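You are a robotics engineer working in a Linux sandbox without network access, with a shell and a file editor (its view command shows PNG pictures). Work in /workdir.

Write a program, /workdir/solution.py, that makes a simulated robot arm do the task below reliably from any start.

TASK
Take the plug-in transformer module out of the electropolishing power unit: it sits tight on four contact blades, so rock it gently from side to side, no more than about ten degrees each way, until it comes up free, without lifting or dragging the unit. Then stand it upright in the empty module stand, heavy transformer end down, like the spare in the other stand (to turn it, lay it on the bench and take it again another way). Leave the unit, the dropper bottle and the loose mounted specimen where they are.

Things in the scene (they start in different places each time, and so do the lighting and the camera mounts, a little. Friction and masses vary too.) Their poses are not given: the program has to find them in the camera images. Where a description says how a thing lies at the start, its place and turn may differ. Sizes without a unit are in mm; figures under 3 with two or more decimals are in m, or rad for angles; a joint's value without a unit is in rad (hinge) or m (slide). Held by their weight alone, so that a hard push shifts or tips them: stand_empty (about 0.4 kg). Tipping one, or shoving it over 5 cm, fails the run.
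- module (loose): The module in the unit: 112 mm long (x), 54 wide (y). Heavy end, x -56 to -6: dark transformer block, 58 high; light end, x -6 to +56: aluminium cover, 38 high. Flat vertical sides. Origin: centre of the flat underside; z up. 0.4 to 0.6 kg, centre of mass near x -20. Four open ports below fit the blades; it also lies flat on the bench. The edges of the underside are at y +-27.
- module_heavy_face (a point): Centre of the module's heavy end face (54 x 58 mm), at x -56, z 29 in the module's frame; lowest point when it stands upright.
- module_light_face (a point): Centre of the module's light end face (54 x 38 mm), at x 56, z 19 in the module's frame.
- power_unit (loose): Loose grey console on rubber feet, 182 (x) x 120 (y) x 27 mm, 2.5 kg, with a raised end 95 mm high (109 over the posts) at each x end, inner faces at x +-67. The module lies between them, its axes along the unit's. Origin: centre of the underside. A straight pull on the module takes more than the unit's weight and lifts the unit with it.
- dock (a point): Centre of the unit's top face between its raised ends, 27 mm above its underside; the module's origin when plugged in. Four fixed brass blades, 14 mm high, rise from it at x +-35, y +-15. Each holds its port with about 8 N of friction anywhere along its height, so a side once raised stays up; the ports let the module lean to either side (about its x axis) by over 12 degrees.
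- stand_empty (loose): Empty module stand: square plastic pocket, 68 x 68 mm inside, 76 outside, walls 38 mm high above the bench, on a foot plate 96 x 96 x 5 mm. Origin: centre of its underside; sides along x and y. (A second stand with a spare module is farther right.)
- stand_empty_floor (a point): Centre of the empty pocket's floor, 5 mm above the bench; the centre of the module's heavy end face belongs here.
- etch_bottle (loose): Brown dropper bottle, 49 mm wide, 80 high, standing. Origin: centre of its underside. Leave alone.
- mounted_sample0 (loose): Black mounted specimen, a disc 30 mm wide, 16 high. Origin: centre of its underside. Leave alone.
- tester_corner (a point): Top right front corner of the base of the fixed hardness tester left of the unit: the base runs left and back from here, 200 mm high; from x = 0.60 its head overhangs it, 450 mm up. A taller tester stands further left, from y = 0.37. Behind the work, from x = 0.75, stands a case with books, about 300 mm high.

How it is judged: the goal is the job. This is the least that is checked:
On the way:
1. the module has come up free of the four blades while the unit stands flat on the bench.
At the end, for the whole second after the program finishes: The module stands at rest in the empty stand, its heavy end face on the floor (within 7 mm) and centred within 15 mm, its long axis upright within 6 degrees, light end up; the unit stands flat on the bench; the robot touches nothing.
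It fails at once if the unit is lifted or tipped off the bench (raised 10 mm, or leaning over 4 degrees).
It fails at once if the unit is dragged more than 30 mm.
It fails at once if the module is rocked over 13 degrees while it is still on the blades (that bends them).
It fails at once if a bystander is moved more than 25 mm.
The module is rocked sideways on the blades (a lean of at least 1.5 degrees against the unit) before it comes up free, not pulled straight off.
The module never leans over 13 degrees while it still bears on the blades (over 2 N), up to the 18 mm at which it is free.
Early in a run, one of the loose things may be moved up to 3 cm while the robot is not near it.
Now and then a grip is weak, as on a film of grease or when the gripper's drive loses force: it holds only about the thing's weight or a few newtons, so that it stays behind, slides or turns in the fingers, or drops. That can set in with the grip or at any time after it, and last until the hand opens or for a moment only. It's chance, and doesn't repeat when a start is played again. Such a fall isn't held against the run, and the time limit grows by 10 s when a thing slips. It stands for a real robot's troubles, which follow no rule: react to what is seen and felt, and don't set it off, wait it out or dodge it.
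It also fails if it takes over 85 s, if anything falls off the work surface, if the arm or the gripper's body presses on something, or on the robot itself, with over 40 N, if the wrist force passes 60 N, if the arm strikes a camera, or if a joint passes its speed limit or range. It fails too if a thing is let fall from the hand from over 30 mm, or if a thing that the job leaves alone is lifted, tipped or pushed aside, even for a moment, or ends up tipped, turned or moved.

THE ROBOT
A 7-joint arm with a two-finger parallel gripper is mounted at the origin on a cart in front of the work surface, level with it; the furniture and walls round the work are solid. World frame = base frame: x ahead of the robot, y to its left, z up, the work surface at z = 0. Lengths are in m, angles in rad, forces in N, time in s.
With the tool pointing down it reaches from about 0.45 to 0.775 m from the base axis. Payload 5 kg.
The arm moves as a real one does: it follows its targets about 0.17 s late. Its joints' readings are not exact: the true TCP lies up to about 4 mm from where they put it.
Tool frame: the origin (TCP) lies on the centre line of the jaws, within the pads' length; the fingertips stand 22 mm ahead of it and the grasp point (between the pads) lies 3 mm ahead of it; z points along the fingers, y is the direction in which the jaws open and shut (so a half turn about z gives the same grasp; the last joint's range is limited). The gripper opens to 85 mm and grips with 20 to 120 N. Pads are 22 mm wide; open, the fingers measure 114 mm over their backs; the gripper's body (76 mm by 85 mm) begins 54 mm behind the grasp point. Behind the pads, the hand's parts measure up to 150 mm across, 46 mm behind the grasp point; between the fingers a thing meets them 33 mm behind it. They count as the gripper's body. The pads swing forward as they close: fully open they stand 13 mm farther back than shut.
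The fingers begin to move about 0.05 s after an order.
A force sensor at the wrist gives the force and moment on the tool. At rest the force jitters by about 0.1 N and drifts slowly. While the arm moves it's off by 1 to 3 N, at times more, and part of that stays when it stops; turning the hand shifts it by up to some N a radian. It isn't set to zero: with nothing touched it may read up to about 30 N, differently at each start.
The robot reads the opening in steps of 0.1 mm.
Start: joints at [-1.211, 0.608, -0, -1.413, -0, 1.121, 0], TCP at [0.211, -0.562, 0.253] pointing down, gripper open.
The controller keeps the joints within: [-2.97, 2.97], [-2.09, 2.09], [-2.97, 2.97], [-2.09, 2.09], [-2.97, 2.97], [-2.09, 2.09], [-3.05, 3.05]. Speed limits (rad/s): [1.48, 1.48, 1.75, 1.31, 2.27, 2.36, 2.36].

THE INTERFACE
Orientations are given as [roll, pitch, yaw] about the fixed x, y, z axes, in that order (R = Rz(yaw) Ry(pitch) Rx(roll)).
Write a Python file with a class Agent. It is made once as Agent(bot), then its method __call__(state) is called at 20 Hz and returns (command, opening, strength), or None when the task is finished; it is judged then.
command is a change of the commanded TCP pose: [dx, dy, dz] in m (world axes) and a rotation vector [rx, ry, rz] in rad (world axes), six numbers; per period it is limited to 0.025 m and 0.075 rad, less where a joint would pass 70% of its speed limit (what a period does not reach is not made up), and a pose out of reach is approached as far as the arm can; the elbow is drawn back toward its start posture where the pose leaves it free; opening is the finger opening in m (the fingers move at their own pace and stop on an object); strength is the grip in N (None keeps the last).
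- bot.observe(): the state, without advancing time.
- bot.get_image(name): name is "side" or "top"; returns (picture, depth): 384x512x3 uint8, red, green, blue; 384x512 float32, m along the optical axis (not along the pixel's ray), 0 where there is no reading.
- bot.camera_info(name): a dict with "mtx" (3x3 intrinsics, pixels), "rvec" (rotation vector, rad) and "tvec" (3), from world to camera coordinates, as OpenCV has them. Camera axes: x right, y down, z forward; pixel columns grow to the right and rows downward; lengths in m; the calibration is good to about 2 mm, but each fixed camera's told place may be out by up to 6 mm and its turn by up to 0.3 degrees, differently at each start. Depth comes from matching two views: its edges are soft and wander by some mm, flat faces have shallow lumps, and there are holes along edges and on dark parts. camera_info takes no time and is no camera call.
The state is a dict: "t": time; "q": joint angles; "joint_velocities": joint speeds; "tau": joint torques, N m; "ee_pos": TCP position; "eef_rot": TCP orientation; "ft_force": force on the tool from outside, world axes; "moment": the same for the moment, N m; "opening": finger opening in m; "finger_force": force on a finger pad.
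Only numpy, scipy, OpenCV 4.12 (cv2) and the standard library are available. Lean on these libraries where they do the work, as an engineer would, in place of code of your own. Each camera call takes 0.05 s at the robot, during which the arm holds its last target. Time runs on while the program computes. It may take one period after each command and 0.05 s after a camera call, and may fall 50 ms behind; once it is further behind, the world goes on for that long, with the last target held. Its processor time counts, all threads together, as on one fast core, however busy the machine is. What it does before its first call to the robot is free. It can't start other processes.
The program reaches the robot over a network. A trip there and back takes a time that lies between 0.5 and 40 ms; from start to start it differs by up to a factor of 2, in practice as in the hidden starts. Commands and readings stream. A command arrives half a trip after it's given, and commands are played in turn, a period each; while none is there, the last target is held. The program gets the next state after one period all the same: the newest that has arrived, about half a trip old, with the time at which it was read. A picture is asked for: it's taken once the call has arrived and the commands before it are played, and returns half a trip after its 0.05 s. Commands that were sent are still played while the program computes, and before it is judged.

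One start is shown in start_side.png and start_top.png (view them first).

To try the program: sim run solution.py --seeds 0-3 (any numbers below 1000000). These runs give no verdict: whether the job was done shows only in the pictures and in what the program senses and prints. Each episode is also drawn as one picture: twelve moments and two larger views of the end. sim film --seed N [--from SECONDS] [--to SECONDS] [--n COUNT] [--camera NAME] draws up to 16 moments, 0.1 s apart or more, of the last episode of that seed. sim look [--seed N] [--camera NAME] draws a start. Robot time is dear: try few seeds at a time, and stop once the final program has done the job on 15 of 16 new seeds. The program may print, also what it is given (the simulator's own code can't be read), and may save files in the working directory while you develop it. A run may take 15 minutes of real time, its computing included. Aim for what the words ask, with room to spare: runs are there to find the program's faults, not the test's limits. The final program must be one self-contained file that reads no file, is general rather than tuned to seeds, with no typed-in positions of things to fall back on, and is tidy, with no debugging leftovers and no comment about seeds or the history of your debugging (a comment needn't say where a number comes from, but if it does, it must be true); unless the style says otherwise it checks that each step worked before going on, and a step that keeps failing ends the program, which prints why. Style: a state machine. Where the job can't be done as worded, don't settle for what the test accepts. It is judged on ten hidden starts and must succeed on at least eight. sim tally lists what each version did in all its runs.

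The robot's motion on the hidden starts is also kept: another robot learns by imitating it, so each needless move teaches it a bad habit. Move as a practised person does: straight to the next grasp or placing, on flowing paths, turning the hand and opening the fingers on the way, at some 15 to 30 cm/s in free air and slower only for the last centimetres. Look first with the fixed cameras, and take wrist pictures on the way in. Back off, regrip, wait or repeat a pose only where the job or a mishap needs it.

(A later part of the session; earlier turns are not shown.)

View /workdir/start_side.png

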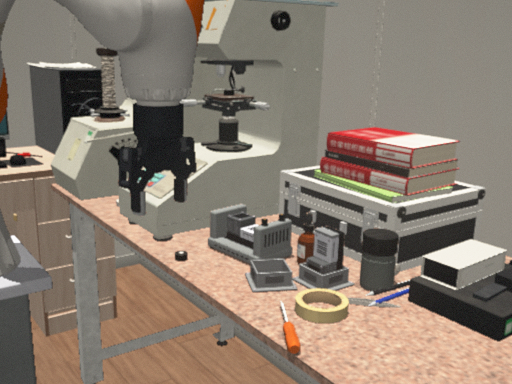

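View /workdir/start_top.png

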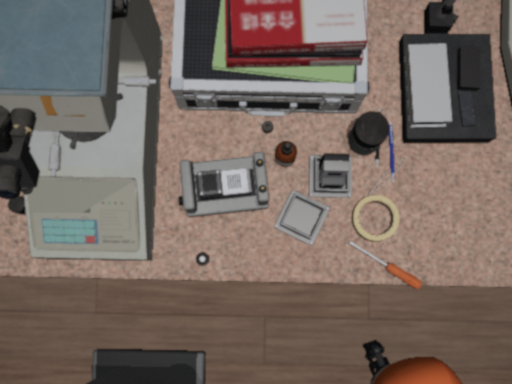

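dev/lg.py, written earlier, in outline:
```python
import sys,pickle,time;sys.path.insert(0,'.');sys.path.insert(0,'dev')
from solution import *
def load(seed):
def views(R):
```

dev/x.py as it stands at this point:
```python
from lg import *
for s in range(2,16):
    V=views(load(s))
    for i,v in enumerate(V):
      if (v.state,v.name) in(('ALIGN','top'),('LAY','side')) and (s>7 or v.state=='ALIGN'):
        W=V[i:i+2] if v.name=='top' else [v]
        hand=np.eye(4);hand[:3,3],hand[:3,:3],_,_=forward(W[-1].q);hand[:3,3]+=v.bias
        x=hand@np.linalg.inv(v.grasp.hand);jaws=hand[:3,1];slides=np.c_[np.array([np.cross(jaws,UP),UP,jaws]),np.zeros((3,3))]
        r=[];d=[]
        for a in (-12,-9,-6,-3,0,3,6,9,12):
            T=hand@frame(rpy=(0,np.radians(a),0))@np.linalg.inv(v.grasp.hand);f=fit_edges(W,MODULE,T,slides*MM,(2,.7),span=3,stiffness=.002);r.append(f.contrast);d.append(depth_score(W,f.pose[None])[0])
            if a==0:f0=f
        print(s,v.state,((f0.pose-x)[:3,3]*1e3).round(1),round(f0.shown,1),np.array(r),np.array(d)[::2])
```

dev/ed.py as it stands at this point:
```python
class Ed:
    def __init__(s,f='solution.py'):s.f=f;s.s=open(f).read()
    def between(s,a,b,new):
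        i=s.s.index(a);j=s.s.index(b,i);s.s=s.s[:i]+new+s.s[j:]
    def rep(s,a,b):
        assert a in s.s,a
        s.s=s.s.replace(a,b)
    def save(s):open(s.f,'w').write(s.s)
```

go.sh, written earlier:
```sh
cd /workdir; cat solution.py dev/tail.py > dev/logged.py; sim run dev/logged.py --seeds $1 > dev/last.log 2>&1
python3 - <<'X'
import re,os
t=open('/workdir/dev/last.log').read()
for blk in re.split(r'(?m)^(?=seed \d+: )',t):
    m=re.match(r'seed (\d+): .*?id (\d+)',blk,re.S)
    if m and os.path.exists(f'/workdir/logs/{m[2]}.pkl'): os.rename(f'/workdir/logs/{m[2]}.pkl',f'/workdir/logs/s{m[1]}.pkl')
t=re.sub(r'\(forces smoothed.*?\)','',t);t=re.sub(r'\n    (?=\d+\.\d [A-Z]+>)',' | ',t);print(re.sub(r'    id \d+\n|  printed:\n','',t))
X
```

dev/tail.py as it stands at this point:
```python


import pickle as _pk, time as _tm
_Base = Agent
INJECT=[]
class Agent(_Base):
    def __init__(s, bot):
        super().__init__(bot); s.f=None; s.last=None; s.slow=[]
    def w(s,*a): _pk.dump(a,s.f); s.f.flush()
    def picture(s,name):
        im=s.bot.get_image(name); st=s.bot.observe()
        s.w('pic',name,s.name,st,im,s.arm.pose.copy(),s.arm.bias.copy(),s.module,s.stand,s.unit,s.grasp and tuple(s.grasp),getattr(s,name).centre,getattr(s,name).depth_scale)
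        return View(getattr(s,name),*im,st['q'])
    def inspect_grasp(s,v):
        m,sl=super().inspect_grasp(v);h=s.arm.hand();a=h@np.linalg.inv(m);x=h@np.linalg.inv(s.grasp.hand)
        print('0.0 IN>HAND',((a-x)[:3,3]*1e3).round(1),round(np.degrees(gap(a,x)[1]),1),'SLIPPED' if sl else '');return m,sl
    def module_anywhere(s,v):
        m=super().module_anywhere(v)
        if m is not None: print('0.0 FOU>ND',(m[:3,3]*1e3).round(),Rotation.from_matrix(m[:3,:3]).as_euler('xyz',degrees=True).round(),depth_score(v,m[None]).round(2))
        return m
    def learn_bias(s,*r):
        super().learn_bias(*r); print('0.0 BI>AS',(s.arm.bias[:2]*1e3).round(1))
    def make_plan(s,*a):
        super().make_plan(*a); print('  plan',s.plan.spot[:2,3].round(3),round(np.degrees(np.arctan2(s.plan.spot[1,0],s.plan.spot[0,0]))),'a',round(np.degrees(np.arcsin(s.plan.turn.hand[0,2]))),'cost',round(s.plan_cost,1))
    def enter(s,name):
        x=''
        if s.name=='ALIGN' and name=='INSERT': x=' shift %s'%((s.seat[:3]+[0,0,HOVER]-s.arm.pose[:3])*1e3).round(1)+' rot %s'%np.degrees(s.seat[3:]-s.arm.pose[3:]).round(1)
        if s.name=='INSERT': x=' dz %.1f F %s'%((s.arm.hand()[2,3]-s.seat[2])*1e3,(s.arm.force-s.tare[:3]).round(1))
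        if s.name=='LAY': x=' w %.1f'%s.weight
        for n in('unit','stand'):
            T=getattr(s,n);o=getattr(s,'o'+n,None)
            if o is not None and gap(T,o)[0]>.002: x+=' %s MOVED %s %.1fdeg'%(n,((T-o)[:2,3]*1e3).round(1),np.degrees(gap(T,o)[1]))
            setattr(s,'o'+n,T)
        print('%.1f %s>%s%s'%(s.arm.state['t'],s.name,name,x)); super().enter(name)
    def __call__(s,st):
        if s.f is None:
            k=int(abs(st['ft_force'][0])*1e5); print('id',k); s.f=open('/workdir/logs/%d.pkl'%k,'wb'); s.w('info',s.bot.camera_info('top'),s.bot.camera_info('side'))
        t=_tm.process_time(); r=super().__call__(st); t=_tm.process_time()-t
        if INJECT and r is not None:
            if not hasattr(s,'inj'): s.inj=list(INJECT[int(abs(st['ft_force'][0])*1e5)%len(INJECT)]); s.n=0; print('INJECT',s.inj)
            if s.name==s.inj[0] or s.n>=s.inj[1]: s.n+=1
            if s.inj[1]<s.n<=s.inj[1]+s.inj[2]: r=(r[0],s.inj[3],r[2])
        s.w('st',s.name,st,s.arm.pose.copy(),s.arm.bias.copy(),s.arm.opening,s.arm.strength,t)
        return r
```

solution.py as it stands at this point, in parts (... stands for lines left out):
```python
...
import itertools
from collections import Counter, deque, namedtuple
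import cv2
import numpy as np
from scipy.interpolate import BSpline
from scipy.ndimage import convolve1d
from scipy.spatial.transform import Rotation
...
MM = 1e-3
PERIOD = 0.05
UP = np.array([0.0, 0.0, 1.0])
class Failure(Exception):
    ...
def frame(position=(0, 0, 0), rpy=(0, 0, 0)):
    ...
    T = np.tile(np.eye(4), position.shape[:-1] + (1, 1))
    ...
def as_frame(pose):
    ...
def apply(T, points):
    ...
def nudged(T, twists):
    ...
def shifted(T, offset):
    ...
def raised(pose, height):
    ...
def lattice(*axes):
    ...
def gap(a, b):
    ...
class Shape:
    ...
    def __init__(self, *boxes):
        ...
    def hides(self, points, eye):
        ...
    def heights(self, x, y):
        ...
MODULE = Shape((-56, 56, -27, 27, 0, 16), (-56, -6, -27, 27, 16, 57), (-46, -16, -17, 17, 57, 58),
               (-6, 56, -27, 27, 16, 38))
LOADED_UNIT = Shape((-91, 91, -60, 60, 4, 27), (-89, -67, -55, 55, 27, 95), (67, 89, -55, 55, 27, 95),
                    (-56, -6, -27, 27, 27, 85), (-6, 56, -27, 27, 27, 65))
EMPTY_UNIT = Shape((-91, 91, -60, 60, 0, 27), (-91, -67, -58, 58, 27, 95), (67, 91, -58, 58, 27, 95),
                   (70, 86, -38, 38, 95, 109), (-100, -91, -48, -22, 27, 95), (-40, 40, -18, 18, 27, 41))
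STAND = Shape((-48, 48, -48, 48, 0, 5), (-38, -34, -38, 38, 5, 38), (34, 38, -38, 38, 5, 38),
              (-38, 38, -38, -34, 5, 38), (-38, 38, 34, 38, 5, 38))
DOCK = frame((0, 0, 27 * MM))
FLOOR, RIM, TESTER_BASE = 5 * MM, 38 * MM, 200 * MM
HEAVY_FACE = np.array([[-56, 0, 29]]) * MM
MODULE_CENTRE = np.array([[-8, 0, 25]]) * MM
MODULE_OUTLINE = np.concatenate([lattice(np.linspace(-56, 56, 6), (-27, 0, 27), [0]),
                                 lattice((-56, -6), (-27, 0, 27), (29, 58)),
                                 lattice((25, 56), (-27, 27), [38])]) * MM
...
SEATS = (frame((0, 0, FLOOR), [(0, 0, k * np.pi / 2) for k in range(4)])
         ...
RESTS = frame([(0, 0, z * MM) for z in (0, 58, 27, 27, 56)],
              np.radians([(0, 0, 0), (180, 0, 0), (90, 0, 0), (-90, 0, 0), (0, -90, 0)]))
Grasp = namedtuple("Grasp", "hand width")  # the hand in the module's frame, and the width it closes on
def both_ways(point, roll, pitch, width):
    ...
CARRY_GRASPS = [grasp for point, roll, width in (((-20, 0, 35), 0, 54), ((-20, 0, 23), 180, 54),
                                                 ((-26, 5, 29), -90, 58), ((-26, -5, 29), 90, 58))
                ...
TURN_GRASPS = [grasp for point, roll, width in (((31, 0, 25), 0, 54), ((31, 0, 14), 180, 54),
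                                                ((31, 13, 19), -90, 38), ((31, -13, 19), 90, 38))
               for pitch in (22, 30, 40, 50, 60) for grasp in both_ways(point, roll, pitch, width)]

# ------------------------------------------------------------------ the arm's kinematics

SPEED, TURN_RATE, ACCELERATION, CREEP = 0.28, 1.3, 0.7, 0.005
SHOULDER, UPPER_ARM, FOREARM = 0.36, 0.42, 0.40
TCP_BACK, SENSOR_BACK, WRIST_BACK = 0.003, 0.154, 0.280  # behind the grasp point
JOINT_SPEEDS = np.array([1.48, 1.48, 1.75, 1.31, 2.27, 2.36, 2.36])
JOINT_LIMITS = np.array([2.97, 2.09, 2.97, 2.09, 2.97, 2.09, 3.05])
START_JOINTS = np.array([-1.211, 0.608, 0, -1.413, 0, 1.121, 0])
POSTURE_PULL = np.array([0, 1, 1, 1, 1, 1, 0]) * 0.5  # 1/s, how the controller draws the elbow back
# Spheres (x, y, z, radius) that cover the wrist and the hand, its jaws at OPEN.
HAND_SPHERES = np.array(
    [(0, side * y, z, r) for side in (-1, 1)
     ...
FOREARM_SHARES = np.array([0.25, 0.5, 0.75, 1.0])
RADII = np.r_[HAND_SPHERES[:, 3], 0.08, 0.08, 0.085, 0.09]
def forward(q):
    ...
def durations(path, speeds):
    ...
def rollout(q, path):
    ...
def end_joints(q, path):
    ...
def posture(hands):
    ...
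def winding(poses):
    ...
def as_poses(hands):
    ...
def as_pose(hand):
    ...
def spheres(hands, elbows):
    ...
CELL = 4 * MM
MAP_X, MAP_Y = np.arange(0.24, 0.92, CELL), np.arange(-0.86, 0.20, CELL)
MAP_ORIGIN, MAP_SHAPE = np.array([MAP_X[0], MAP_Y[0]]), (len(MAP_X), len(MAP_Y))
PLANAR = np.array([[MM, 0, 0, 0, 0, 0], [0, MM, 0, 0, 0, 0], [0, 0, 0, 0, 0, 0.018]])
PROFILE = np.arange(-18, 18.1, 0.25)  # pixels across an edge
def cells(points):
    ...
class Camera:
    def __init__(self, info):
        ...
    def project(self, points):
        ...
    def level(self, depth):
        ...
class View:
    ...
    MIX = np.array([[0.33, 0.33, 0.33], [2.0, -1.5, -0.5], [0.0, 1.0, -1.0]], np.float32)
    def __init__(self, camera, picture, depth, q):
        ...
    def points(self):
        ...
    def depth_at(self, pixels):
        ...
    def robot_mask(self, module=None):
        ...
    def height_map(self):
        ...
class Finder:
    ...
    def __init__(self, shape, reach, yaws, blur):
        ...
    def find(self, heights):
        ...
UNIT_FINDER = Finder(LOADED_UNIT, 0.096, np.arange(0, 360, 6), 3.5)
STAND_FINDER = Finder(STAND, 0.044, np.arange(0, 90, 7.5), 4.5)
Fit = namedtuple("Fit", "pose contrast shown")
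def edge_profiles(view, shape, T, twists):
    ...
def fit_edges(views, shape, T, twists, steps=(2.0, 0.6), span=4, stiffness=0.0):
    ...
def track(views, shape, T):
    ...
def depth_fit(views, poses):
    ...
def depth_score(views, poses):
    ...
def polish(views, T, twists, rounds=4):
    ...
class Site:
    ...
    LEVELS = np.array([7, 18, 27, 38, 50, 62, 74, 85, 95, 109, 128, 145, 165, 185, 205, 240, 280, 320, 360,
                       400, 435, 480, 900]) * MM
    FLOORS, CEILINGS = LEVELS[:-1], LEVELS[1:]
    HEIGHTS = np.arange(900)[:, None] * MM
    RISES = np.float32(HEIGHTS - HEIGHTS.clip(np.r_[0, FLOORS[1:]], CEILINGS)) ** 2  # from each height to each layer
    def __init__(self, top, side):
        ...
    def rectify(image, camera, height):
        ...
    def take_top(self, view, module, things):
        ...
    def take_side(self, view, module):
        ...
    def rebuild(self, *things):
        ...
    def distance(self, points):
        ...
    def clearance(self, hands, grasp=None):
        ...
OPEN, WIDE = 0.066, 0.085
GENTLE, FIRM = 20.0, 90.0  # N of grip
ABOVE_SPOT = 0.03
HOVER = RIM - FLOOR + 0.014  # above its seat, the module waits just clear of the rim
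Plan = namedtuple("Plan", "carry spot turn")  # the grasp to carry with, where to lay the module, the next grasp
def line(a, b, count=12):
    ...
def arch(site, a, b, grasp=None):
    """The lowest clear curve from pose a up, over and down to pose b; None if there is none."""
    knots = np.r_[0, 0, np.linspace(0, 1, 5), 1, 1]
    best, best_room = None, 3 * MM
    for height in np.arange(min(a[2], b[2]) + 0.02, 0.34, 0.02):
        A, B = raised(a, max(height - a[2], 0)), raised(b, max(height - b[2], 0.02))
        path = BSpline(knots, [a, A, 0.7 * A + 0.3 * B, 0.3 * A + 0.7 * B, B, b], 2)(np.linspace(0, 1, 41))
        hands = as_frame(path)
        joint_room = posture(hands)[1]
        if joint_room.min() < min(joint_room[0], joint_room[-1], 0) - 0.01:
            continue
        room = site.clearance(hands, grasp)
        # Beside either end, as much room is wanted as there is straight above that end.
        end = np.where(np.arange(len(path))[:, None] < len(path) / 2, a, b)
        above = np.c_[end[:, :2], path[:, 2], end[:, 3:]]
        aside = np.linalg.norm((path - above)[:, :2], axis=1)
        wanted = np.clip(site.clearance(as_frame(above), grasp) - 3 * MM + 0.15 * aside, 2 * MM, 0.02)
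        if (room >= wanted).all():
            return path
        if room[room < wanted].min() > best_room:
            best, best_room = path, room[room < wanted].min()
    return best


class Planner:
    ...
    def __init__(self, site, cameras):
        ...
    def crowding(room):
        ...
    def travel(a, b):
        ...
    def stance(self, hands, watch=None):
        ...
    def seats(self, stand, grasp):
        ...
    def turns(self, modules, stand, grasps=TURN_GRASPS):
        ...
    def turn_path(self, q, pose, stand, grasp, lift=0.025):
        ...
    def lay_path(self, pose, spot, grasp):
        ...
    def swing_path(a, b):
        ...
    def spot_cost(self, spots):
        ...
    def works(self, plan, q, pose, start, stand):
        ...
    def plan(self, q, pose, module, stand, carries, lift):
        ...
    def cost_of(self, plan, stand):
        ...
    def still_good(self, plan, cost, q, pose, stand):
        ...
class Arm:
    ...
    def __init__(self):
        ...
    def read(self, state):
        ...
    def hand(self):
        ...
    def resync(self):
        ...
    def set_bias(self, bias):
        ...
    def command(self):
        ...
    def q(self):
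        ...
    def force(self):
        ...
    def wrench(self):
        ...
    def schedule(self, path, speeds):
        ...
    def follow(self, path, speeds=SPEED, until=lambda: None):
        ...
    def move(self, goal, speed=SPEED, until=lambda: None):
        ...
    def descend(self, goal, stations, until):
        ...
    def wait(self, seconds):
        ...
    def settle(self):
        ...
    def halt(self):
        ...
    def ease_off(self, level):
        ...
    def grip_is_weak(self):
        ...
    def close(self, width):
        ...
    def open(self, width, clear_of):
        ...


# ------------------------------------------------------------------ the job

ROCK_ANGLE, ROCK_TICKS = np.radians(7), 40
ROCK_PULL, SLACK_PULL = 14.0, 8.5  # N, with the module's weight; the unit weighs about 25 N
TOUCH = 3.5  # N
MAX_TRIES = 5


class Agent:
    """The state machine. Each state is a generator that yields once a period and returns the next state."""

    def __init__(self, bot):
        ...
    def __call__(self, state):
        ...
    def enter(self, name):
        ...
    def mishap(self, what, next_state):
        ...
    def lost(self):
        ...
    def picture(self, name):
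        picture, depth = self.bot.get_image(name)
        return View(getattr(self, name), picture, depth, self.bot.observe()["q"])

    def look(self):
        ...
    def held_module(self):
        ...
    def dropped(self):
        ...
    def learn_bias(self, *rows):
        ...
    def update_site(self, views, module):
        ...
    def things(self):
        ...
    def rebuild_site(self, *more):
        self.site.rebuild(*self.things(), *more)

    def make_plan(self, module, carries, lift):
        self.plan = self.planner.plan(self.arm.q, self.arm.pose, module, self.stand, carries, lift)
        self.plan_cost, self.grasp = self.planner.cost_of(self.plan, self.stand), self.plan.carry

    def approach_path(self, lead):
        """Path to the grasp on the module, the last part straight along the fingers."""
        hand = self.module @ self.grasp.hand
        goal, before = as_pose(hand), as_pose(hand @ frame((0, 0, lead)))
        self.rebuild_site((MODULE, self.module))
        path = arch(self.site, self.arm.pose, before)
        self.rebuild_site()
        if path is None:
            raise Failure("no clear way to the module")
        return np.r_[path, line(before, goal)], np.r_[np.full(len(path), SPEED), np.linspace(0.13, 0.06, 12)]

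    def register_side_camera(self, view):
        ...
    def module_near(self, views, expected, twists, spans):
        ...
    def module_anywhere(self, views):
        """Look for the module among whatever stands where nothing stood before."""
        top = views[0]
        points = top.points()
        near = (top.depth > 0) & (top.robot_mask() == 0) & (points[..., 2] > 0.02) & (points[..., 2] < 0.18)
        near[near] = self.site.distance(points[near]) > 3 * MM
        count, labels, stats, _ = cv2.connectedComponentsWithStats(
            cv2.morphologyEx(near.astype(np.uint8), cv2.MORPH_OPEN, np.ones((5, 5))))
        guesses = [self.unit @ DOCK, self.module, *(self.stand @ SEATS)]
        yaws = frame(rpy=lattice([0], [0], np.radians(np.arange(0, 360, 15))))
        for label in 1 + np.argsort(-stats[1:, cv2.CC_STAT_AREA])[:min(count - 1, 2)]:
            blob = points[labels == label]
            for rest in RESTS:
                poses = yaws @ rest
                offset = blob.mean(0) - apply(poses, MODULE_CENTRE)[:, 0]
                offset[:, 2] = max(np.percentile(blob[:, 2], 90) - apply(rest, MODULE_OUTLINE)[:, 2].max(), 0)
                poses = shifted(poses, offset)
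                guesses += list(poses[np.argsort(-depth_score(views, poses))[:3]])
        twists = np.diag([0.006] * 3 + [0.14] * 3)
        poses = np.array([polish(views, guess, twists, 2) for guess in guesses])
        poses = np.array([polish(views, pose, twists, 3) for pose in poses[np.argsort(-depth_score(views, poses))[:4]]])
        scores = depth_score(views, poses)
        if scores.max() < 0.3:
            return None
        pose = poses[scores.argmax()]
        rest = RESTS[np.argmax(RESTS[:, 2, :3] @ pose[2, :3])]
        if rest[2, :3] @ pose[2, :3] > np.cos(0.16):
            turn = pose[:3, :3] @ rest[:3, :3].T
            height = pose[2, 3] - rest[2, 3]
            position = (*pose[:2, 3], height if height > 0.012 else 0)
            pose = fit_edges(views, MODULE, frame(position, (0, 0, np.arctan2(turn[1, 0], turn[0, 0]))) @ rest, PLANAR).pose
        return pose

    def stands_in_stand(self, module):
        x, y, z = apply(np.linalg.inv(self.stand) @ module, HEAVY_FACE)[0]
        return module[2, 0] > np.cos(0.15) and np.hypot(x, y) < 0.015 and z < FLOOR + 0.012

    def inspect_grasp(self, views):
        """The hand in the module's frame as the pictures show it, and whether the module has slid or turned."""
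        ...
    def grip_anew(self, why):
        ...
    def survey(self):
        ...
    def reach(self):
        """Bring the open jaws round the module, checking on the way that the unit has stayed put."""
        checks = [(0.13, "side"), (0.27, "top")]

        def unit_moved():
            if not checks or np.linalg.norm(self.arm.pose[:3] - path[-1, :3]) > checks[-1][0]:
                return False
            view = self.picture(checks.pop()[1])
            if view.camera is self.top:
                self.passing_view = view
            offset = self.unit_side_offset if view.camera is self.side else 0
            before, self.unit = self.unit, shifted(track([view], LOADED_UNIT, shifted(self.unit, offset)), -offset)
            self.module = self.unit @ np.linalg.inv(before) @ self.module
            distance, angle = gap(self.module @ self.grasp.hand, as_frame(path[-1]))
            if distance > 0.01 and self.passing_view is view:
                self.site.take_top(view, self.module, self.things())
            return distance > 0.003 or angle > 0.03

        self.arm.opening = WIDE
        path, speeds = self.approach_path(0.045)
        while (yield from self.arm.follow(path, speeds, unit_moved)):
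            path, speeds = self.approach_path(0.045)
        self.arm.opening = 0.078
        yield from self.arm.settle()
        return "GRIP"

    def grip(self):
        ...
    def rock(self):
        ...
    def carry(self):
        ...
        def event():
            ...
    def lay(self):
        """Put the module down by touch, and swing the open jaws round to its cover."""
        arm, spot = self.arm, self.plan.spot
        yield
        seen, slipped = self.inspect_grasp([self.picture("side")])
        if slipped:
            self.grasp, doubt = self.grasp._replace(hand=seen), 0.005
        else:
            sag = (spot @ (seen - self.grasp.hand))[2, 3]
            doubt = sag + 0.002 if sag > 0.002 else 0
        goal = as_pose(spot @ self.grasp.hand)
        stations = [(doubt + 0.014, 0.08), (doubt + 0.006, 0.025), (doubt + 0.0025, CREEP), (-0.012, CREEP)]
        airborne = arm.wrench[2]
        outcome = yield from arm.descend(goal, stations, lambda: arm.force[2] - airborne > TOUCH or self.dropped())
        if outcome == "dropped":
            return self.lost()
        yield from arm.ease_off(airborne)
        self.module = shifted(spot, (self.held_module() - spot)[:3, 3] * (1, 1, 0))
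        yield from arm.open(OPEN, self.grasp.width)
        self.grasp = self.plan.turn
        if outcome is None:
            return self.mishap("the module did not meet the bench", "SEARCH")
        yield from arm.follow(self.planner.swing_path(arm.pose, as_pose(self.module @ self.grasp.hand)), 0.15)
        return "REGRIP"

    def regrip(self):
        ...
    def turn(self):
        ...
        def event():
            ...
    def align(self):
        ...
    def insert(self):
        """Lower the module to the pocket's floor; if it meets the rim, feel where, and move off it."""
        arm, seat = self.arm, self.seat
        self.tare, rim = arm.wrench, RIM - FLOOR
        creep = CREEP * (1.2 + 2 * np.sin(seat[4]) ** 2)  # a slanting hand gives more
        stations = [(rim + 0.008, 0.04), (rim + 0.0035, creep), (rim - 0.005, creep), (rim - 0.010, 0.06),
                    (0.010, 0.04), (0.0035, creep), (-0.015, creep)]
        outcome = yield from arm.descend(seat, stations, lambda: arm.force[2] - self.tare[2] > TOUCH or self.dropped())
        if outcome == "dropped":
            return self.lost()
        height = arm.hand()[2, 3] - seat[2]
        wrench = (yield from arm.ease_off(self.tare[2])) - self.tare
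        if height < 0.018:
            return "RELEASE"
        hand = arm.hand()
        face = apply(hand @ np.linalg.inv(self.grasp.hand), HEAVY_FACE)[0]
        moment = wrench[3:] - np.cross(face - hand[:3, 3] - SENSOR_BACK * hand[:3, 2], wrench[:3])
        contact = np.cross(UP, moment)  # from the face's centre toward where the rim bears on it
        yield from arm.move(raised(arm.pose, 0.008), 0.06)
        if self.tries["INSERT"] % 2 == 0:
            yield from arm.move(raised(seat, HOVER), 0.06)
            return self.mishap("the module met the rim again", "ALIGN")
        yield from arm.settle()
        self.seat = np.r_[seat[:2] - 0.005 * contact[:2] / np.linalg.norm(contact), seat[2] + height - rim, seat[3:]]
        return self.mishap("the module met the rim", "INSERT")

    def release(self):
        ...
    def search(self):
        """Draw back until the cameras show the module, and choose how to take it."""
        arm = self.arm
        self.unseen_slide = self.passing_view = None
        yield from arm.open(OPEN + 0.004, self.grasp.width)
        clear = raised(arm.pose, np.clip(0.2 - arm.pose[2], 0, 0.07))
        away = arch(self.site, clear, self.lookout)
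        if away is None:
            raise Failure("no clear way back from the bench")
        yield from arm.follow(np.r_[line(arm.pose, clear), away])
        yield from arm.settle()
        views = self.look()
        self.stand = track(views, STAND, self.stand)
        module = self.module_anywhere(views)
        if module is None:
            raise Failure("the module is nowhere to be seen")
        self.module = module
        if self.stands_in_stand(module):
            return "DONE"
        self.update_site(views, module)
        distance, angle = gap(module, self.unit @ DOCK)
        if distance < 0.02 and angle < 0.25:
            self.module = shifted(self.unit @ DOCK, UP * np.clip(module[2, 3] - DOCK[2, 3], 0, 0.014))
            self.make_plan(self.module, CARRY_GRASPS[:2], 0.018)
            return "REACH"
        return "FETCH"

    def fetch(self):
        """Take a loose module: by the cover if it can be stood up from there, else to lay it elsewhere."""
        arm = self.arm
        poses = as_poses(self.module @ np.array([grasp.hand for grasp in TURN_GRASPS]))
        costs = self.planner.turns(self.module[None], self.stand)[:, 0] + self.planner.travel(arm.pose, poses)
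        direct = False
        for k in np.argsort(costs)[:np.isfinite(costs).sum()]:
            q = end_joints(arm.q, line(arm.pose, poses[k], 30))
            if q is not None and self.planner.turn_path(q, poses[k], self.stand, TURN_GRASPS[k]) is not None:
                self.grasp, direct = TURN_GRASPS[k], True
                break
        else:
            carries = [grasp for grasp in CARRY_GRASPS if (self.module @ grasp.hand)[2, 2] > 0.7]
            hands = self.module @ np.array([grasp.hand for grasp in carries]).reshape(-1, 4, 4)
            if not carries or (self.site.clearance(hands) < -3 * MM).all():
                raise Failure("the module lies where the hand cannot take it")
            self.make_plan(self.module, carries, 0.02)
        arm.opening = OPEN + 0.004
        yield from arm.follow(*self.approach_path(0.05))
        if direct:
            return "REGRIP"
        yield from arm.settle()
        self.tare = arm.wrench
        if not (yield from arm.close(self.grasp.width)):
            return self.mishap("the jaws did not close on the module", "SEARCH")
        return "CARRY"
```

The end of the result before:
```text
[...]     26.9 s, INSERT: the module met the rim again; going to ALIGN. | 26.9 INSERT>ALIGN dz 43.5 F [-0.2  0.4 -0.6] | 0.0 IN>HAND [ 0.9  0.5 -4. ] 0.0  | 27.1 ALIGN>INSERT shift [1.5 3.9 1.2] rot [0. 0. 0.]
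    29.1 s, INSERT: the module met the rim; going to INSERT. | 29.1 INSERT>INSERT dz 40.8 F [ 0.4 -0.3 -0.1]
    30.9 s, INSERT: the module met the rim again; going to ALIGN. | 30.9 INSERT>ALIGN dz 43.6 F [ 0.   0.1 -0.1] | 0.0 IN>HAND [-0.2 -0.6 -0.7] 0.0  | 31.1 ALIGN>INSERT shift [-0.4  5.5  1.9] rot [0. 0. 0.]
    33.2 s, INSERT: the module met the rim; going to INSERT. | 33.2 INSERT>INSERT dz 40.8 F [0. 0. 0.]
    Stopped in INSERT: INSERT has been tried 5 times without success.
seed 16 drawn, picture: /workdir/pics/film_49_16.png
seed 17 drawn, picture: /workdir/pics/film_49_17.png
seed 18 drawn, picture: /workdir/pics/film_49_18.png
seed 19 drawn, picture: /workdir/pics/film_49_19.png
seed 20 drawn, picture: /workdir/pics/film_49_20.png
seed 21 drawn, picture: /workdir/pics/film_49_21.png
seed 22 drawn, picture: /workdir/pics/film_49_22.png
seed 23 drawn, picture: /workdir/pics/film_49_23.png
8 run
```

```bash
cd /workdir; python3 dev/lg.py 17 14.2 14.8; cat > dev/x.py <<'E'
from lg import *
V=views(load(17));W=[v for v in V if v.state=='SEARCH'];T=frame((.571,-.321,.033),np.radians((-12,3,176)))
rows=[np.hstack([draw(v,it,T[:3,3],6,37) for v in W for it in([],[(MODULE,T,(0,255,0)),(MODULE,v.unit@DOCK,(0,0,255))])])]
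V=views(load(23));i=[k for k,v in enumerate(V) if v.state=='ALIGN'][0];T=as_frame(V[i].pose)@np.linalg.inv(V[i+2].grasp.hand)
rows.append(np.hstack([draw(v,it,T[:3,3]-UP*.03,6,37) for v in V[i:i+2] for it in([],[(MODULE,T,(0,255,0)),(STAND,v.stand,(255,255,0))])]))
cv2.imwrite('pics/a.png',np.vstack(rows))
E
python3 dev/x.py; python3 dev/lg.py 23 24.3 24.7;python3 dev/lg.py 23 26 26.5
```

View /workdir/pics/a.png

View /workdir/pics/film_49_23.png

```text
14.22 REACH  [ 598.  -319.3  103.6] [ 0.   0.  -1.9] [-12.1  -8.   34.3] F [0.9 1.  0.5] [ 0.15 -0.02  0.28] 85 85.0 0/90 cpu0
14.27 REACH  [ 598.  -319.3   98. ] [ 0.   0.  -1.9] [-7.4 -4.9 32. ] F [0.8 0.9 0.2] [ 0.15 -0.01  0.29] 85 85.0 0/90 cpu1
14.32 REACH  [ 598.  -319.3   92.9] [ 0.   0.  -1.9] [-4.3 -2.8 29.5] F [ 0.5  0.5 -0.7] [0.16 0.   0.29] 85 85.0 0/90 cpu0
14.37 REACH  [ 598.  -319.3   88.2] [ 0.   0.  -1.9] [-2.4 -1.5 27.1] F [0.4 0.4 0. ] [0.12 0.03 0.29] 85 85.0 0/90 cpu0
14.42 REACH  [ 598.  -319.3   83.9] [ 0.   0.  -1.9] [-1.3 -0.8 25. ] F [-0.2  0.3 -0. ] [0.12 0.04 0.3 ] 85 85.0 0/90 cpu0
14.47 REACH  [ 598.  -319.3   79.8] [ 0.   0.  -1.9] [-0.7 -0.4 23. ] F [ 0.2  0.2 -0.6] [0.11 0.05 0.28] 85 85.0 0/90 cpu0
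14.52 REACH  [ 598.  -319.3   76.1] [ 0.   0.  -1.9] [-0.4 -0.2 21.2] F [ 0.2 -0.6 -0.6] [0.11 0.05 0.29] 85 85.0 0/90 cpu0
14.57 REACH  [ 598.  -319.3   72.9] [ 0.   0.  -1.9] [-0.2 -0.1 19.4] F [-0.8 -0.5 -0.2] [0.11 0.06 0.29] 85 85.0 0/90 cpu0
14.62 REACH  [ 598.  -319.3   70.4] [ 0.   0.  -1.9] [-0.1 -0.1 17.1] F [-0.1  0.2 -0.3] [0.11 0.05 0.28] 85 85.0 0/90 cpu0
14.67 REACH  [ 598.  -319.3   69.1] [ 0.   0.  -1.9] [ 0.3 -0.8 15. ] F [ -7.9 -15.   48.4] [-4.98  1.58 -0.04] 85 85.0 25/90 cpu0
14.72 REACH  [ 598.  -319.3   68.5] [ 0.   0.  -1.9] [ 1.  -2.2 12.7] F [ -5.5 -23.4  51.6] [-7.33  1.02  0.09] 85 85.0 30/90 cpu0
24.33 INSERT [ 478.2 -214.   126.2] [  -0.    68.  -106.8] [ 0.1  0.2 -0.4] F [-0.9 -1.8 22.7] [ 2.31 -0.28 -0.12] 0 36.7 94/90 cpu0
24.38 INSERT [ 478.2 -214.   126.4] [  -0.    68.  -106.8] [ 0.1  0.2 -0.5] F [-1.9 -2.2 16.1] [ 1.23  0.06 -0.02] 0 36.7 94/90 cpu0
24.43 INSERT [ 478.2 -214.   126.5] [  -0.    68.  -106.8] [ 0.   0.1 -0.4] F [-1.7 -1.4 10.3] [ 0.42  0.23 -0.02] 0 36.7 93/90 cpu0
24.48 INSERT [ 478.2 -214.   126.9] [  -0.    68.  -106.8] [ 0.   0.  -0.7] F [-1.1 -1.2  6.4] [-0.11  0.33 -0.07] 0 36.7 93/90 cpu0
24.53 INSERT [ 478.2 -214.   127.9] [  -0.    68.  -106.8] [ 0.   0.  -1.6] F [-0.8 -1.2  3.7] [-0.52  0.39 -0.1 ] 0 36.7 93/90 cpu0
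24.58 INSERT [ 478.2 -214.   129.8] [  -0.    68.  -106.8] [-0.  -0.  -3.4] F [-0.9 -0.7  1.2] [-0.93  0.46 -0.14] 0 36.7 93/90 cpu0
24.63 INSERT [ 478.2 -214.   131.9] [  -0.    68.  -106.8] [-0.  -0.  -5.4] F [-0.4 -0.5 -2.6] [-1.48  0.54 -0.17] 0 36.7 93/90 cpu0
24.68 INSERT [ 478.2 -214.   133.5] [  -0.    68.  -106.8] [-0.  -0.1 -6.8] F [ 0.2 -0.6 -5.6] [-1.94  0.58 -0.23] 0 36.7 93/90 cpu0
26.03 INSERT [ 475.8 -218.4  126.7] [  -0.    68.  -106.8] [-0. -0.  0.] F [ 0.5 -0.3  3.4] [-0.38  0.08 -0.41] 0 36.7 93/90 cpu0
26.08 INSERT [ 475.8 -218.4  126.7] [  -0.    68.  -106.8] [ 0.1  0.1 -0.2] F [-0.2 -1.9 14.3] [ 1.15 -0.15 -0.34] 0 36.7 93/90 cpu1
26.13 INSERT [ 475.8 -218.4  126.7] [  -0.    68.  -106.8] [ 0.1  0.2 -0.3] F [-0.7 -2.7 21.5] [ 2.18 -0.31 -0.24] 0 36.7 94/90 cpu0
26.18 INSERT [ 475.8 -218.4  126.9] [  -0.    68.  -106.8] [ 0.1  0.2 -0.4] F [-1.1 -2.7 15. ] [ 1.09  0.05 -0.12] 0 36.7 94/90 cpu0
26.23 INSERT [ 475.8 -218.4  127.2] [  -0.    68.  -106.8] [ 0.1  0.1 -0.6] F [-1.3 -1.6  9. ] [ 0.28  0.2  -0.13] 0 36.7 93/90 cpu0
26.28 INSERT [ 475.8 -218.4  128.2] [  -0.    68.  -106.8] [ 0.   0.  -1.5] F [-0.6 -1.1  5.1] [-0.26  0.28 -0.16] 0 36.7 93/90 cpu0
26.33 INSERT [ 475.8 -218.4  130.1] [  -0.    68.  -106.8] [ 0.   0.  -3.3] F [-0.3 -1.   2.2] [-0.7   0.35 -0.18] 0 36.7 93/90 cpu0
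26.38 INSERT [ 475.8 -218.4  132.2] [  -0.    68.  -106.8] [ 0.  -0.  -5.4] F [-0.3 -0.4 -1.9] [-1.33  0.48 -0.22] 0 36.7 93/90 cpu0
26.43 INSERT [ 475.8 -218.4  133.9] [  -0.    68.  -106.8] [-0.  -0.1 -6.8] F [-0.1 -0.6 -5.9] [-1.95  0.57 -0.25] 0 36.7 93/90 cpu0
26.48 INSERT [ 475.8 -218.4  134.7] [  -0.    68.  -106.8] [-0.  -0.1 -6.7] F [-0.3 -0.5 -5.3] [-1.94  0.56 -0.24] 0 36.7 93/90 cpu0
```

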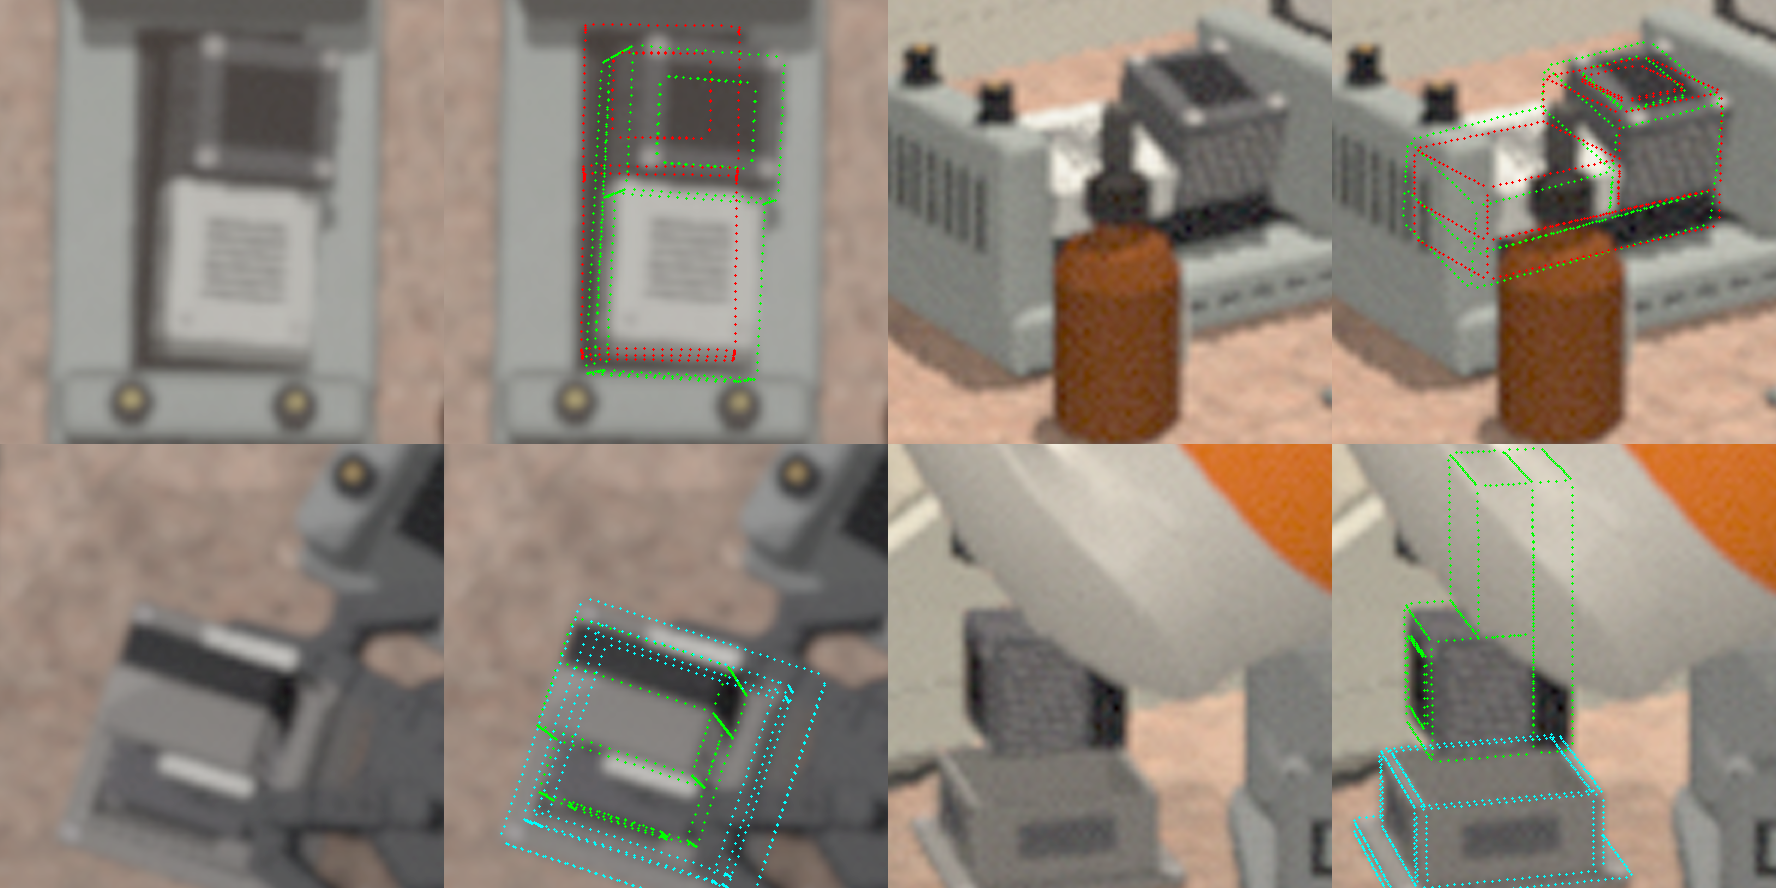

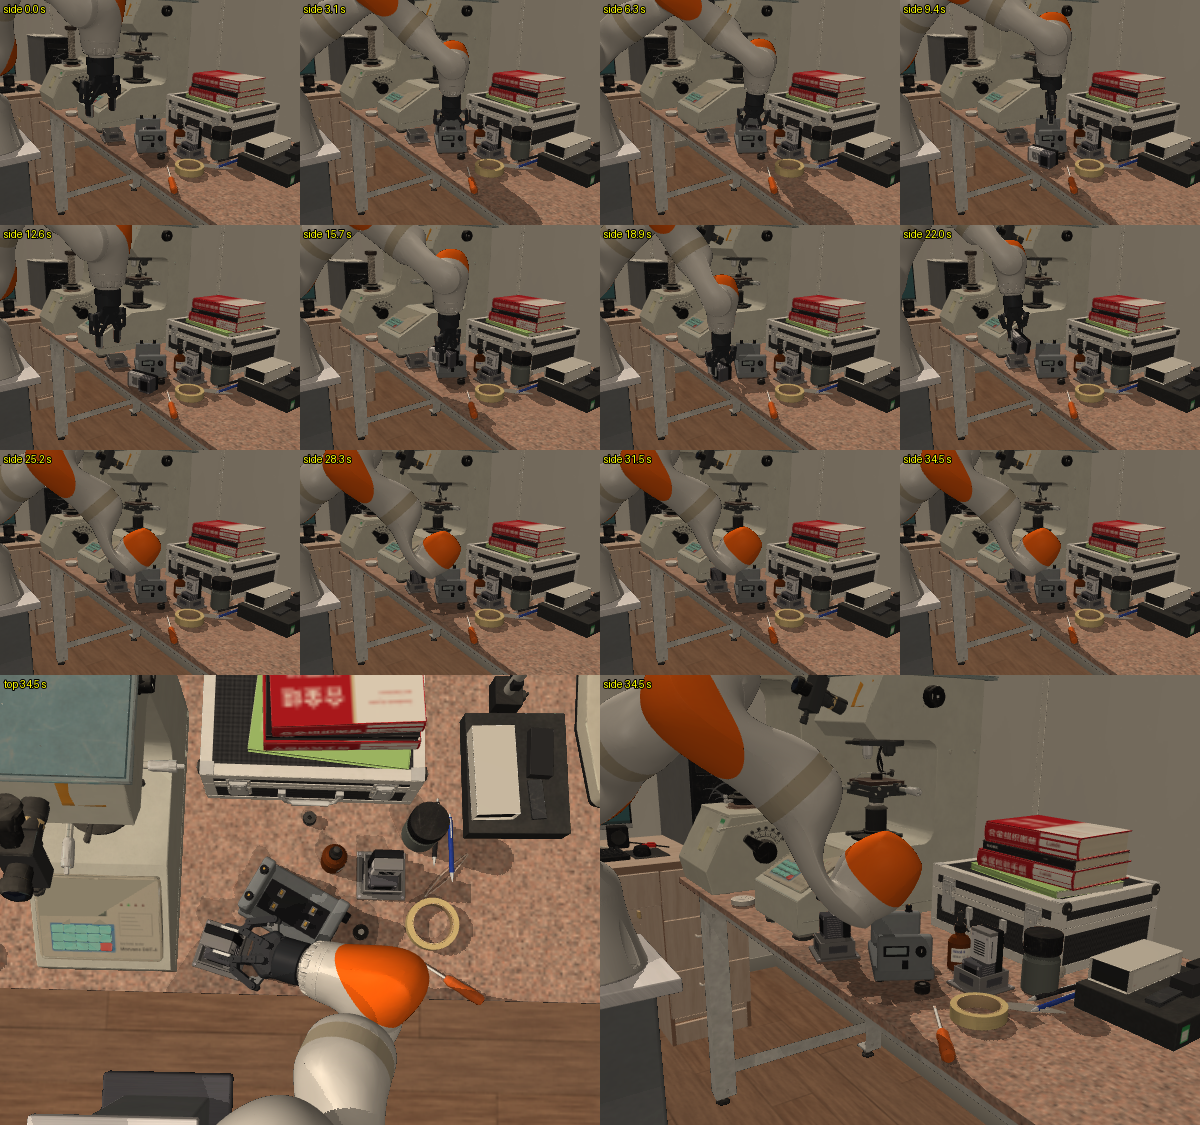

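```bash
cd /workdir; python3 - <<'E'
import sys;sys.path.insert(0,'dev')
from ed import Ed
e=Ed()
e.rep("0.003, 0.154, 0.280","0.003, 0.199, 0.280")
e.rep("MAX_TRIES = 5","MAX_TRIES = 6");e.rep('self.tries["INSERT"] % 2 == 0','self.tries["INSERT"] % 3 == 0')
e.rep("""        if (room >= wanted).all():""","""        wanted[:len(path) // 2][aside[:len(path) // 2] < 3 * MM] = -np.inf  # the way straight up is the way it came
        if (room >= wanted).all():""")
e.rep('''        picture, depth = self.bot.get_image(name)
        return View(getattr(self, name), picture, depth, self.bot.observe()["q"])''','''        before = self.bot.observe()["q"]
        picture, depth = self.bot.get_image(name)
        return View(getattr(self, name), picture, depth, 0.35 * before + 0.65 * self.bot.observe()["q"])''')
e.rep("doubt = sag + 0.002 if sag > 0.002 else 0","doubt = max(sag, 0)")
e.rep("[(doubt + 0.014, 0.08), (doubt + 0.006, 0.025), (doubt + 0.0025, CREEP), (-0.012, CREEP)]","[(doubt + 0.016, 0.08), (doubt + 0.008, 0.02), (doubt + 0.0035, CREEP), (-0.012, CREEP)]")
e.rep("if distance < 0.02 and angle < 0.25:\n            self.module = shifted(self.unit @ DOCK, UP * np.clip(module[2, 3] - DOCK[2, 3], 0, 0.014))","if distance < 0.016 and angle < 0.09 and np.linalg.norm((module - self.unit)[:2, 3]) < 0.004:\n            self.module = shifted(self.unit @ DOCK, UP * np.clip(module[2, 3] - DOCK[2, 3], 0, 0.014))")
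e.between("        if rest[2, :3] @ pose[2, :3] > np.cos(0.16):","    def stands_in",'''        if rest[2, :3] @ pose[2, :3] > np.cos(0.14) and pose[2, 3] - rest[2, 3] < 0.008:
            turn = pose[:3, :3] @ rest[:3, :3].T
            pose = frame(pose[:3, 3] * (1, 1, 0), (0, 0, np.arctan2(turn[1, 0], turn[0, 0]))) @ rest
        else:
            pose = fit_edges(views, MODULE, pose, np.diag([MM] * 3 + [0.02] * 3), (2.0, 1.0, 0.5), 1, 0.001).pose
        return fit_edges(views, MODULE, pose, PLANAR, (1.5, 0.5), stiffness=0.001).pose

''')
e.rep("def approach_path(self, lead):","def approach_path(self, last_speed):")
e.rep("frame((0, 0, lead))","frame((0, 0, 0.048))");e.rep("np.linspace(0.13, 0.06, 12)","np.linspace(2, 1, 12) * last_speed")
e.rep("self.approach_path(0.045)","self.approach_path(0.065)")
e.rep('''        arm.opening = OPEN + 0.004
        yield from arm.follow(*self.approach_path(0.05))
''','''        arm.opening, free = self.grasp.width + 0.022, arm.force
        if (yield from arm.follow(*self.approach_path(0.018), lambda: np.linalg.norm(arm.force - free) > 9)):
            arm.halt()
            return self.mishap("the hand met something on its way in", "SEARCH")
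''')
e.save()
e=Ed('dev/tail.py')
e.rep("im=s.bot.get_image(name); st=s.bot.observe()","b=s.bot.observe()['q']; im=s.bot.get_image(name); st=s.bot.observe(); st=dict(st,q=.35*b+.65*st['q'])");e.save()
E
bash dev/go.sh 16,17,19,23 "('CARRY',14,4,.06),('CARRY',28,4,.06),('TURN',18,4,.06),('TURN',35,4,.06),('TURN',20,1,.0545),('CARRY',20,1,.0545)"; bash dev/go.sh 24-27 "('TURN',42,4,.06),('TURN',25,2,.0545),('ALIGN',3,5,.06),('CARRY',25,2,.0545)"
```

```text
seed 16: ran (14.0 s, 0.85 s of it while the program computed)
  peaks : {'wrist_N': 15.9, 'joint_speed': 0.34}
    id 357751 | 0.0 BI>AS [-0.7  0.4]
      plan [ 0.68  -0.268] 156 a 30 cost 6.8 | 0.0 SURVEY>REACH
    INJECT ['CARRY', 28, 4, 0.06] | 3.1 REACH>GRIP | 0.0 BI>AS [-2.5 -3.6] | 4.5 GRIP>ROCK | 7.9 ROCK>CARRY
      plan [ 0.424 -0.524] 180 a 60 cost 9.6
    10.0 s, CARRY: the module is no longer in the hand; going to SEARCH. | 10.0 CARRY>SEARCH stand MOVED [  7.4 -17. ] 0.0deg | 0.0 FOU>ND [ 542. -114.  140.] [  87.   29. -180.] [0.74] | 12.2 SEARCH>FETCH
    Stopped in FETCH: the module lies where the hand cannot take it.
seed 17: ran (37.29 s, 1.23 s of it while the program computed)
  peaks : {'wrist_N': 22.27, 'joint_speed': 0.59}
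    id 822156 | 0.0 BI>AS [-1.1  0.8]
      plan [ 0.416 -0.372] -168 a 50 cost 7.9 | 0.0 SURVEY>REACH
    INJECT ['CARRY', 14, 4, 0.06] | 3.5 REACH>GRIP | 0.0 BI>AS [-0.2  3.9] | 4.9 GRIP>ROCK | 7.8 ROCK>CARRY
    9.2 s, CARRY: the module is no longer in the hand; going to SEARCH. | 9.2 CARRY>SEARCH stand MOVED [  1.  -16.5] 0.0deg | 0.0 FOU>ND [ 569. -332.   41.] [  1.   2. 176.] [0.64] | 11.7 SEARCH>FETCH
      plan [ 0.416 -0.372] -168 a 60 cost 8.1 | 16.7 FETCH>CARRY
    17.8 s, CARRY: the grip has gone weak; going to GRIP. | 17.8 CARRY>GRIP | 19.1 GRIP>ROCK | 19.9 ROCK>CARRY | 22.1 CARRY>LAY | 0.0 IN>HAND [-1.2  2.4  0.7] 0.0  | 26.1 LAY>REGRIP w 5.1 | 27.4 REGRIP>TURN
    27.6 s, TURN: the module slips in the fingers; going to REGRIP. | 27.6 TURN>REGRIP | 28.1 REGRIP>TURN | 31.5 TURN>ALIGN | 0.0 IN>HAND [-4.6 -1.1 -4. ] 0.0  | 31.7 ALIGN>INSERT shift [4.6 1.1 4. ] rot [-0.  0.  0.] | 34.9 INSERT>RELEASE dz 1.4 F [ 0.9  0.8 10.8] | 35.8 RELEASE>DONE
    Done: the module stands in the stand.
seed 19: ran (20.14 s, 0.92 s of it while the program computed)
  peaks : {'wrist_N': 14.2, 'joint_speed': 0.58}
    /workdir/dev/logged.py:372: RuntimeWarning: divide by zero encountered in scalar divide
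      contrast *= shown.sum() / facing.sum() / contrast.mean(1).sum()  # each view counts by how much it shows
    /workdir/dev/logged.py:372: RuntimeWarning: invalid value encountered in multiply
      contrast *= shown.sum() / facing.sum() / contrast.mean(1).sum()  # each view counts by how much it shows
    id 263798 | 0.0 BI>AS [ 0.2 -0.1]
      plan [ 0.6   -0.204] 180 a 30 cost 5.4 | 0.0 SURVEY>REACH
    INJECT ['TURN', 18, 4, 0.06] | 3.3 REACH>GRIP | 0.0 BI>AS [3.4 8.8] | 4.4 GRIP>ROCK | 7.3 ROCK>CARRY
      plan [ 0.672 -0.228] 156 a 22 cost 4.4 | 9.6 CARRY>LAY stand MOVED [18.7 12.3] 0.0deg | 0.0 IN>HAND [-1.6  1.4  2.7] 0.0  | 12.7 LAY>REGRIP w 5.3 | 0.0 BI>AS [4.9 9.2] | 13.9 REGRIP>TURN
    15.2 s, TURN: the module is no longer in the hand; going to SEARCH. | 15.2 TURN>SEARCH | 0.0 FOU>ND [ 960. -942.   27.] [-90.   0.   8.] [0.56] | 18.4 SEARCH>FETCH
    Stopped in FETCH: the module lies where the hand cannot take it.
seed 23: ran (13.16 s, 0.78 s of it while the program computed)
  peaks : {'wrist_N': 14.42, 'joint_speed': 0.58}
    id 852895 | 0.0 BI>AS [ 2.9 -2. ]
      plan [ 0.416 -0.492] 180 a 40 cost 5.1 | 0.0 SURVEY>REACH
    INJECT ['CARRY', 28, 4, 0.06] | 3.2 REACH>GRIP | 0.0 BI>AS [ 2.9 -2. ] | 4.4 GRIP>ROCK | 7.0 ROCK>CARRY
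      plan [ 0.416 -0.492] 180 a 60 cost 6.0
    9.2 s, CARRY: the module is no longer in the hand; going to SEARCH. | 9.2 CARRY>SEARCH stand MOVED [ 11.  -20.6] 0.0deg | 0.0 FOU>ND [ 451. -457.   23.] [-88.   8. 114.] [0.68] | 11.4 SEARCH>FETCH
    Stopped in FETCH: the module lies where the hand cannot take it.
seed 16 drawn, picture: /workdir/pics/film_53_16.png
seed 17 drawn, picture: /workdir/pics/film_53_17.png
seed 19 drawn, picture: /workdir/pics/film_53_19.png
seed 23 drawn, picture: /workdir/pics/film_53_23.png
4 run

seed 24: ran (27.75 s, 0.64 s of it while the program computed)
  peaks : {'wrist_N': 21.92, 'joint_speed': 0.61}
    id 125285 | 0.0 BI>AS [-3.5  2.4]
      plan [ 0.432 -0.444] -84 a 30 cost 3.9 | 0.0 SURVEY>REACH
    INJECT ['TURN', 25, 2, 0.0545] | 3.6 REACH>GRIP | 0.0 BI>AS [-7.2  4.3] | 4.9 GRIP>ROCK
    6.4 s, ROCK: the grip slipped on the module; going to GRIP. | 6.4 ROCK>GRIP | 7.6 GRIP>ROCK | 10.5 ROCK>CARRY | 12.9 CARRY>LAY stand MOVED [-10.1 -27.8] 0.5deg | 0.0 IN>HAND [ 5.6 -2.   3.3] 0.0  | 16.3 LAY>REGRIP w 4.4 | 0.0 BI>AS [-2.8 10.5] | 17.5 REGRIP>TURN | 21.1 TURN>ALIGN | 0.0 IN>HAND [ 5.1 13.4 13.1] 24.1 SLIPPED
    22.4 s, ALIGN: the module was not square over the pocket; going to ALIGN. | 22.4 ALIGN>ALIGN | 0.0 IN>HAND [-1.4 -1.5 -1.3] 0.0  | 22.6 ALIGN>INSERT shift [1.4 1.5 1.3] rot [0. 0. 0.] | 25.4 INSERT>RELEASE dz 2.7 F [-1.8  0.6 11. ] | 26.3 RELEASE>DONE
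    Done: the module stands in the stand.
seed 25: ran (23.94 s, 0.68 s of it while the program computed)
  peaks : {'wrist_N': 25.63, 'joint_speed': 0.6}
    id 49161 | 0.0 BI>AS [-1.1  0.8]
      plan [ 0.672 -0.244] 156 a 22 cost 5.3 | 0.0 SURVEY>REACH
    INJECT ['TURN', 25, 2, 0.0545] | 3.2 REACH>GRIP | 0.0 BI>AS [-1.7  1.1] | 4.7 GRIP>ROCK | 7.5 ROCK>CARRY | 10.5 CARRY>LAY stand MOVED [ 15.4 -13.3] 0.0deg | 0.0 IN>HAND [-0.5  2.3  0. ] 0.0  | 13.7 LAY>REGRIP w 4.3 | 0.0 BI>AS [-3.2 -0.5] | 14.4 REGRIP>TURN | 17.0 TURN>ALIGN | 0.0 IN>HAND [-6.9 20.1  4.1] 22.7 SLIPPED
    18.3 s, ALIGN: the module was not square over the pocket; going to ALIGN. | 18.3 ALIGN>ALIGN | 0.0 IN>HAND [ 0.2 -0.7  0.7] 0.0  | 18.6 ALIGN>INSERT shift [-0.2  0.7 -0.7] rot [0. 0. 0.] | 21.5 INSERT>RELEASE dz 0.9 F [-1.5  0.5 13.7] | 22.5 RELEASE>DONE
    Done: the module stands in the stand.
seed 26: ran (21.46 s, 0.76 s of it while the program computed)
  peaks : {'wrist_N': 15.68, 'joint_speed': 0.57}
    id 355356 | 0.0 BI>AS [-2.   1.3]
      plan [ 0.448 -0.364] -168 a 30 cost 4.5 | 0.0 SURVEY>REACH
    INJECT ['TURN', 42, 4, 0.06] | 3.8 REACH>GRIP | 0.0 BI>AS [-5.2  0.8] | 5.2 GRIP>ROCK | 8.1 ROCK>CARRY | 10.6 CARRY>LAY stand MOVED [18.2 11.8] 0.0deg | 0.0 IN>HAND [-2.5  2.2  1.3] 0.0  | 13.8 LAY>REGRIP w 4.7 | 0.0 BI>AS [-4.7  4.1] | 14.6 REGRIP>TURN
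    17.1 s, TURN: the module is no longer in the hand; going to SEARCH. | 17.1 TURN>SEARCH | 0.0 FOU>ND [ 769. -206.  137.] [-92.   1. -90.] [0.55] | 19.7 SEARCH>FETCH stand MOVED [ 0.5 11.8] 7.1deg
    Stopped in FETCH: the module lies where the hand cannot take it.
seed 27: ran (24.61 s, 0.94 s of it while the program computed)
  peaks : {'wrist_N': 14.98, 'joint_speed': 0.59}
    id 188786 | 0.0 BI>AS [ 0.7 -0.5]
      plan [ 0.464 -0.492] 96 a 30 cost 3.8 | 0.0 SURVEY>REACH
    INJECT ['ALIGN', 3, 5, 0.06] | 3.6 REACH>GRIP | 0.0 BI>AS [ 2.3 -3.2] | 5.0 GRIP>ROCK | 8.3 ROCK>CARRY
      plan [ 0.456 -0.492] -168 a 40 cost 4.4 | 10.9 CARRY>LAY stand MOVED [ 10.8 -25.1] 0.0deg | 0.0 IN>HAND [-1.8  1.6  0.7] 0.0  | 14.1 LAY>REGRIP w 4.4 | 0.0 BI>AS [ 2.1 -3.4] | 14.9 REGRIP>TURN | 18.4 TURN>ALIGN | 0.0 IN>HAND [0.9 2.5 0.7] 0.0  | 18.7 ALIGN>INSERT shift [-0.9 -2.5 -0.7] rot [-0.  0.  0.]
    19.7 s, INSERT: the module met the rim; going to INSERT. | 19.7 INSERT>INSERT dz 40.5 F [-0.3 -0.   5.2]
    19.7 s, INSERT: the module is no longer in the hand; going to SEARCH. | 19.7 INSERT>SEARCH dz 40.7 F [ 0.1  0.4 -0.5] | 0.0 FOU>ND [ 508. -174.   51.] [ -7. -86.  88.] [0.64] | 22.9 SEARCH>DONE stand MOVED [ 1.  -5.4] 0.5deg
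    Done: the module stands in the stand.
seed 24 drawn, picture: /workdir/pics/film_57_24.png
seed 25 drawn, picture: /workdir/pics/film_57_25.png
seed 26 drawn, picture: /workdir/pics/film_57_26.png
seed 27 drawn, picture: /workdir/pics/film_57_27.png
4 run
```

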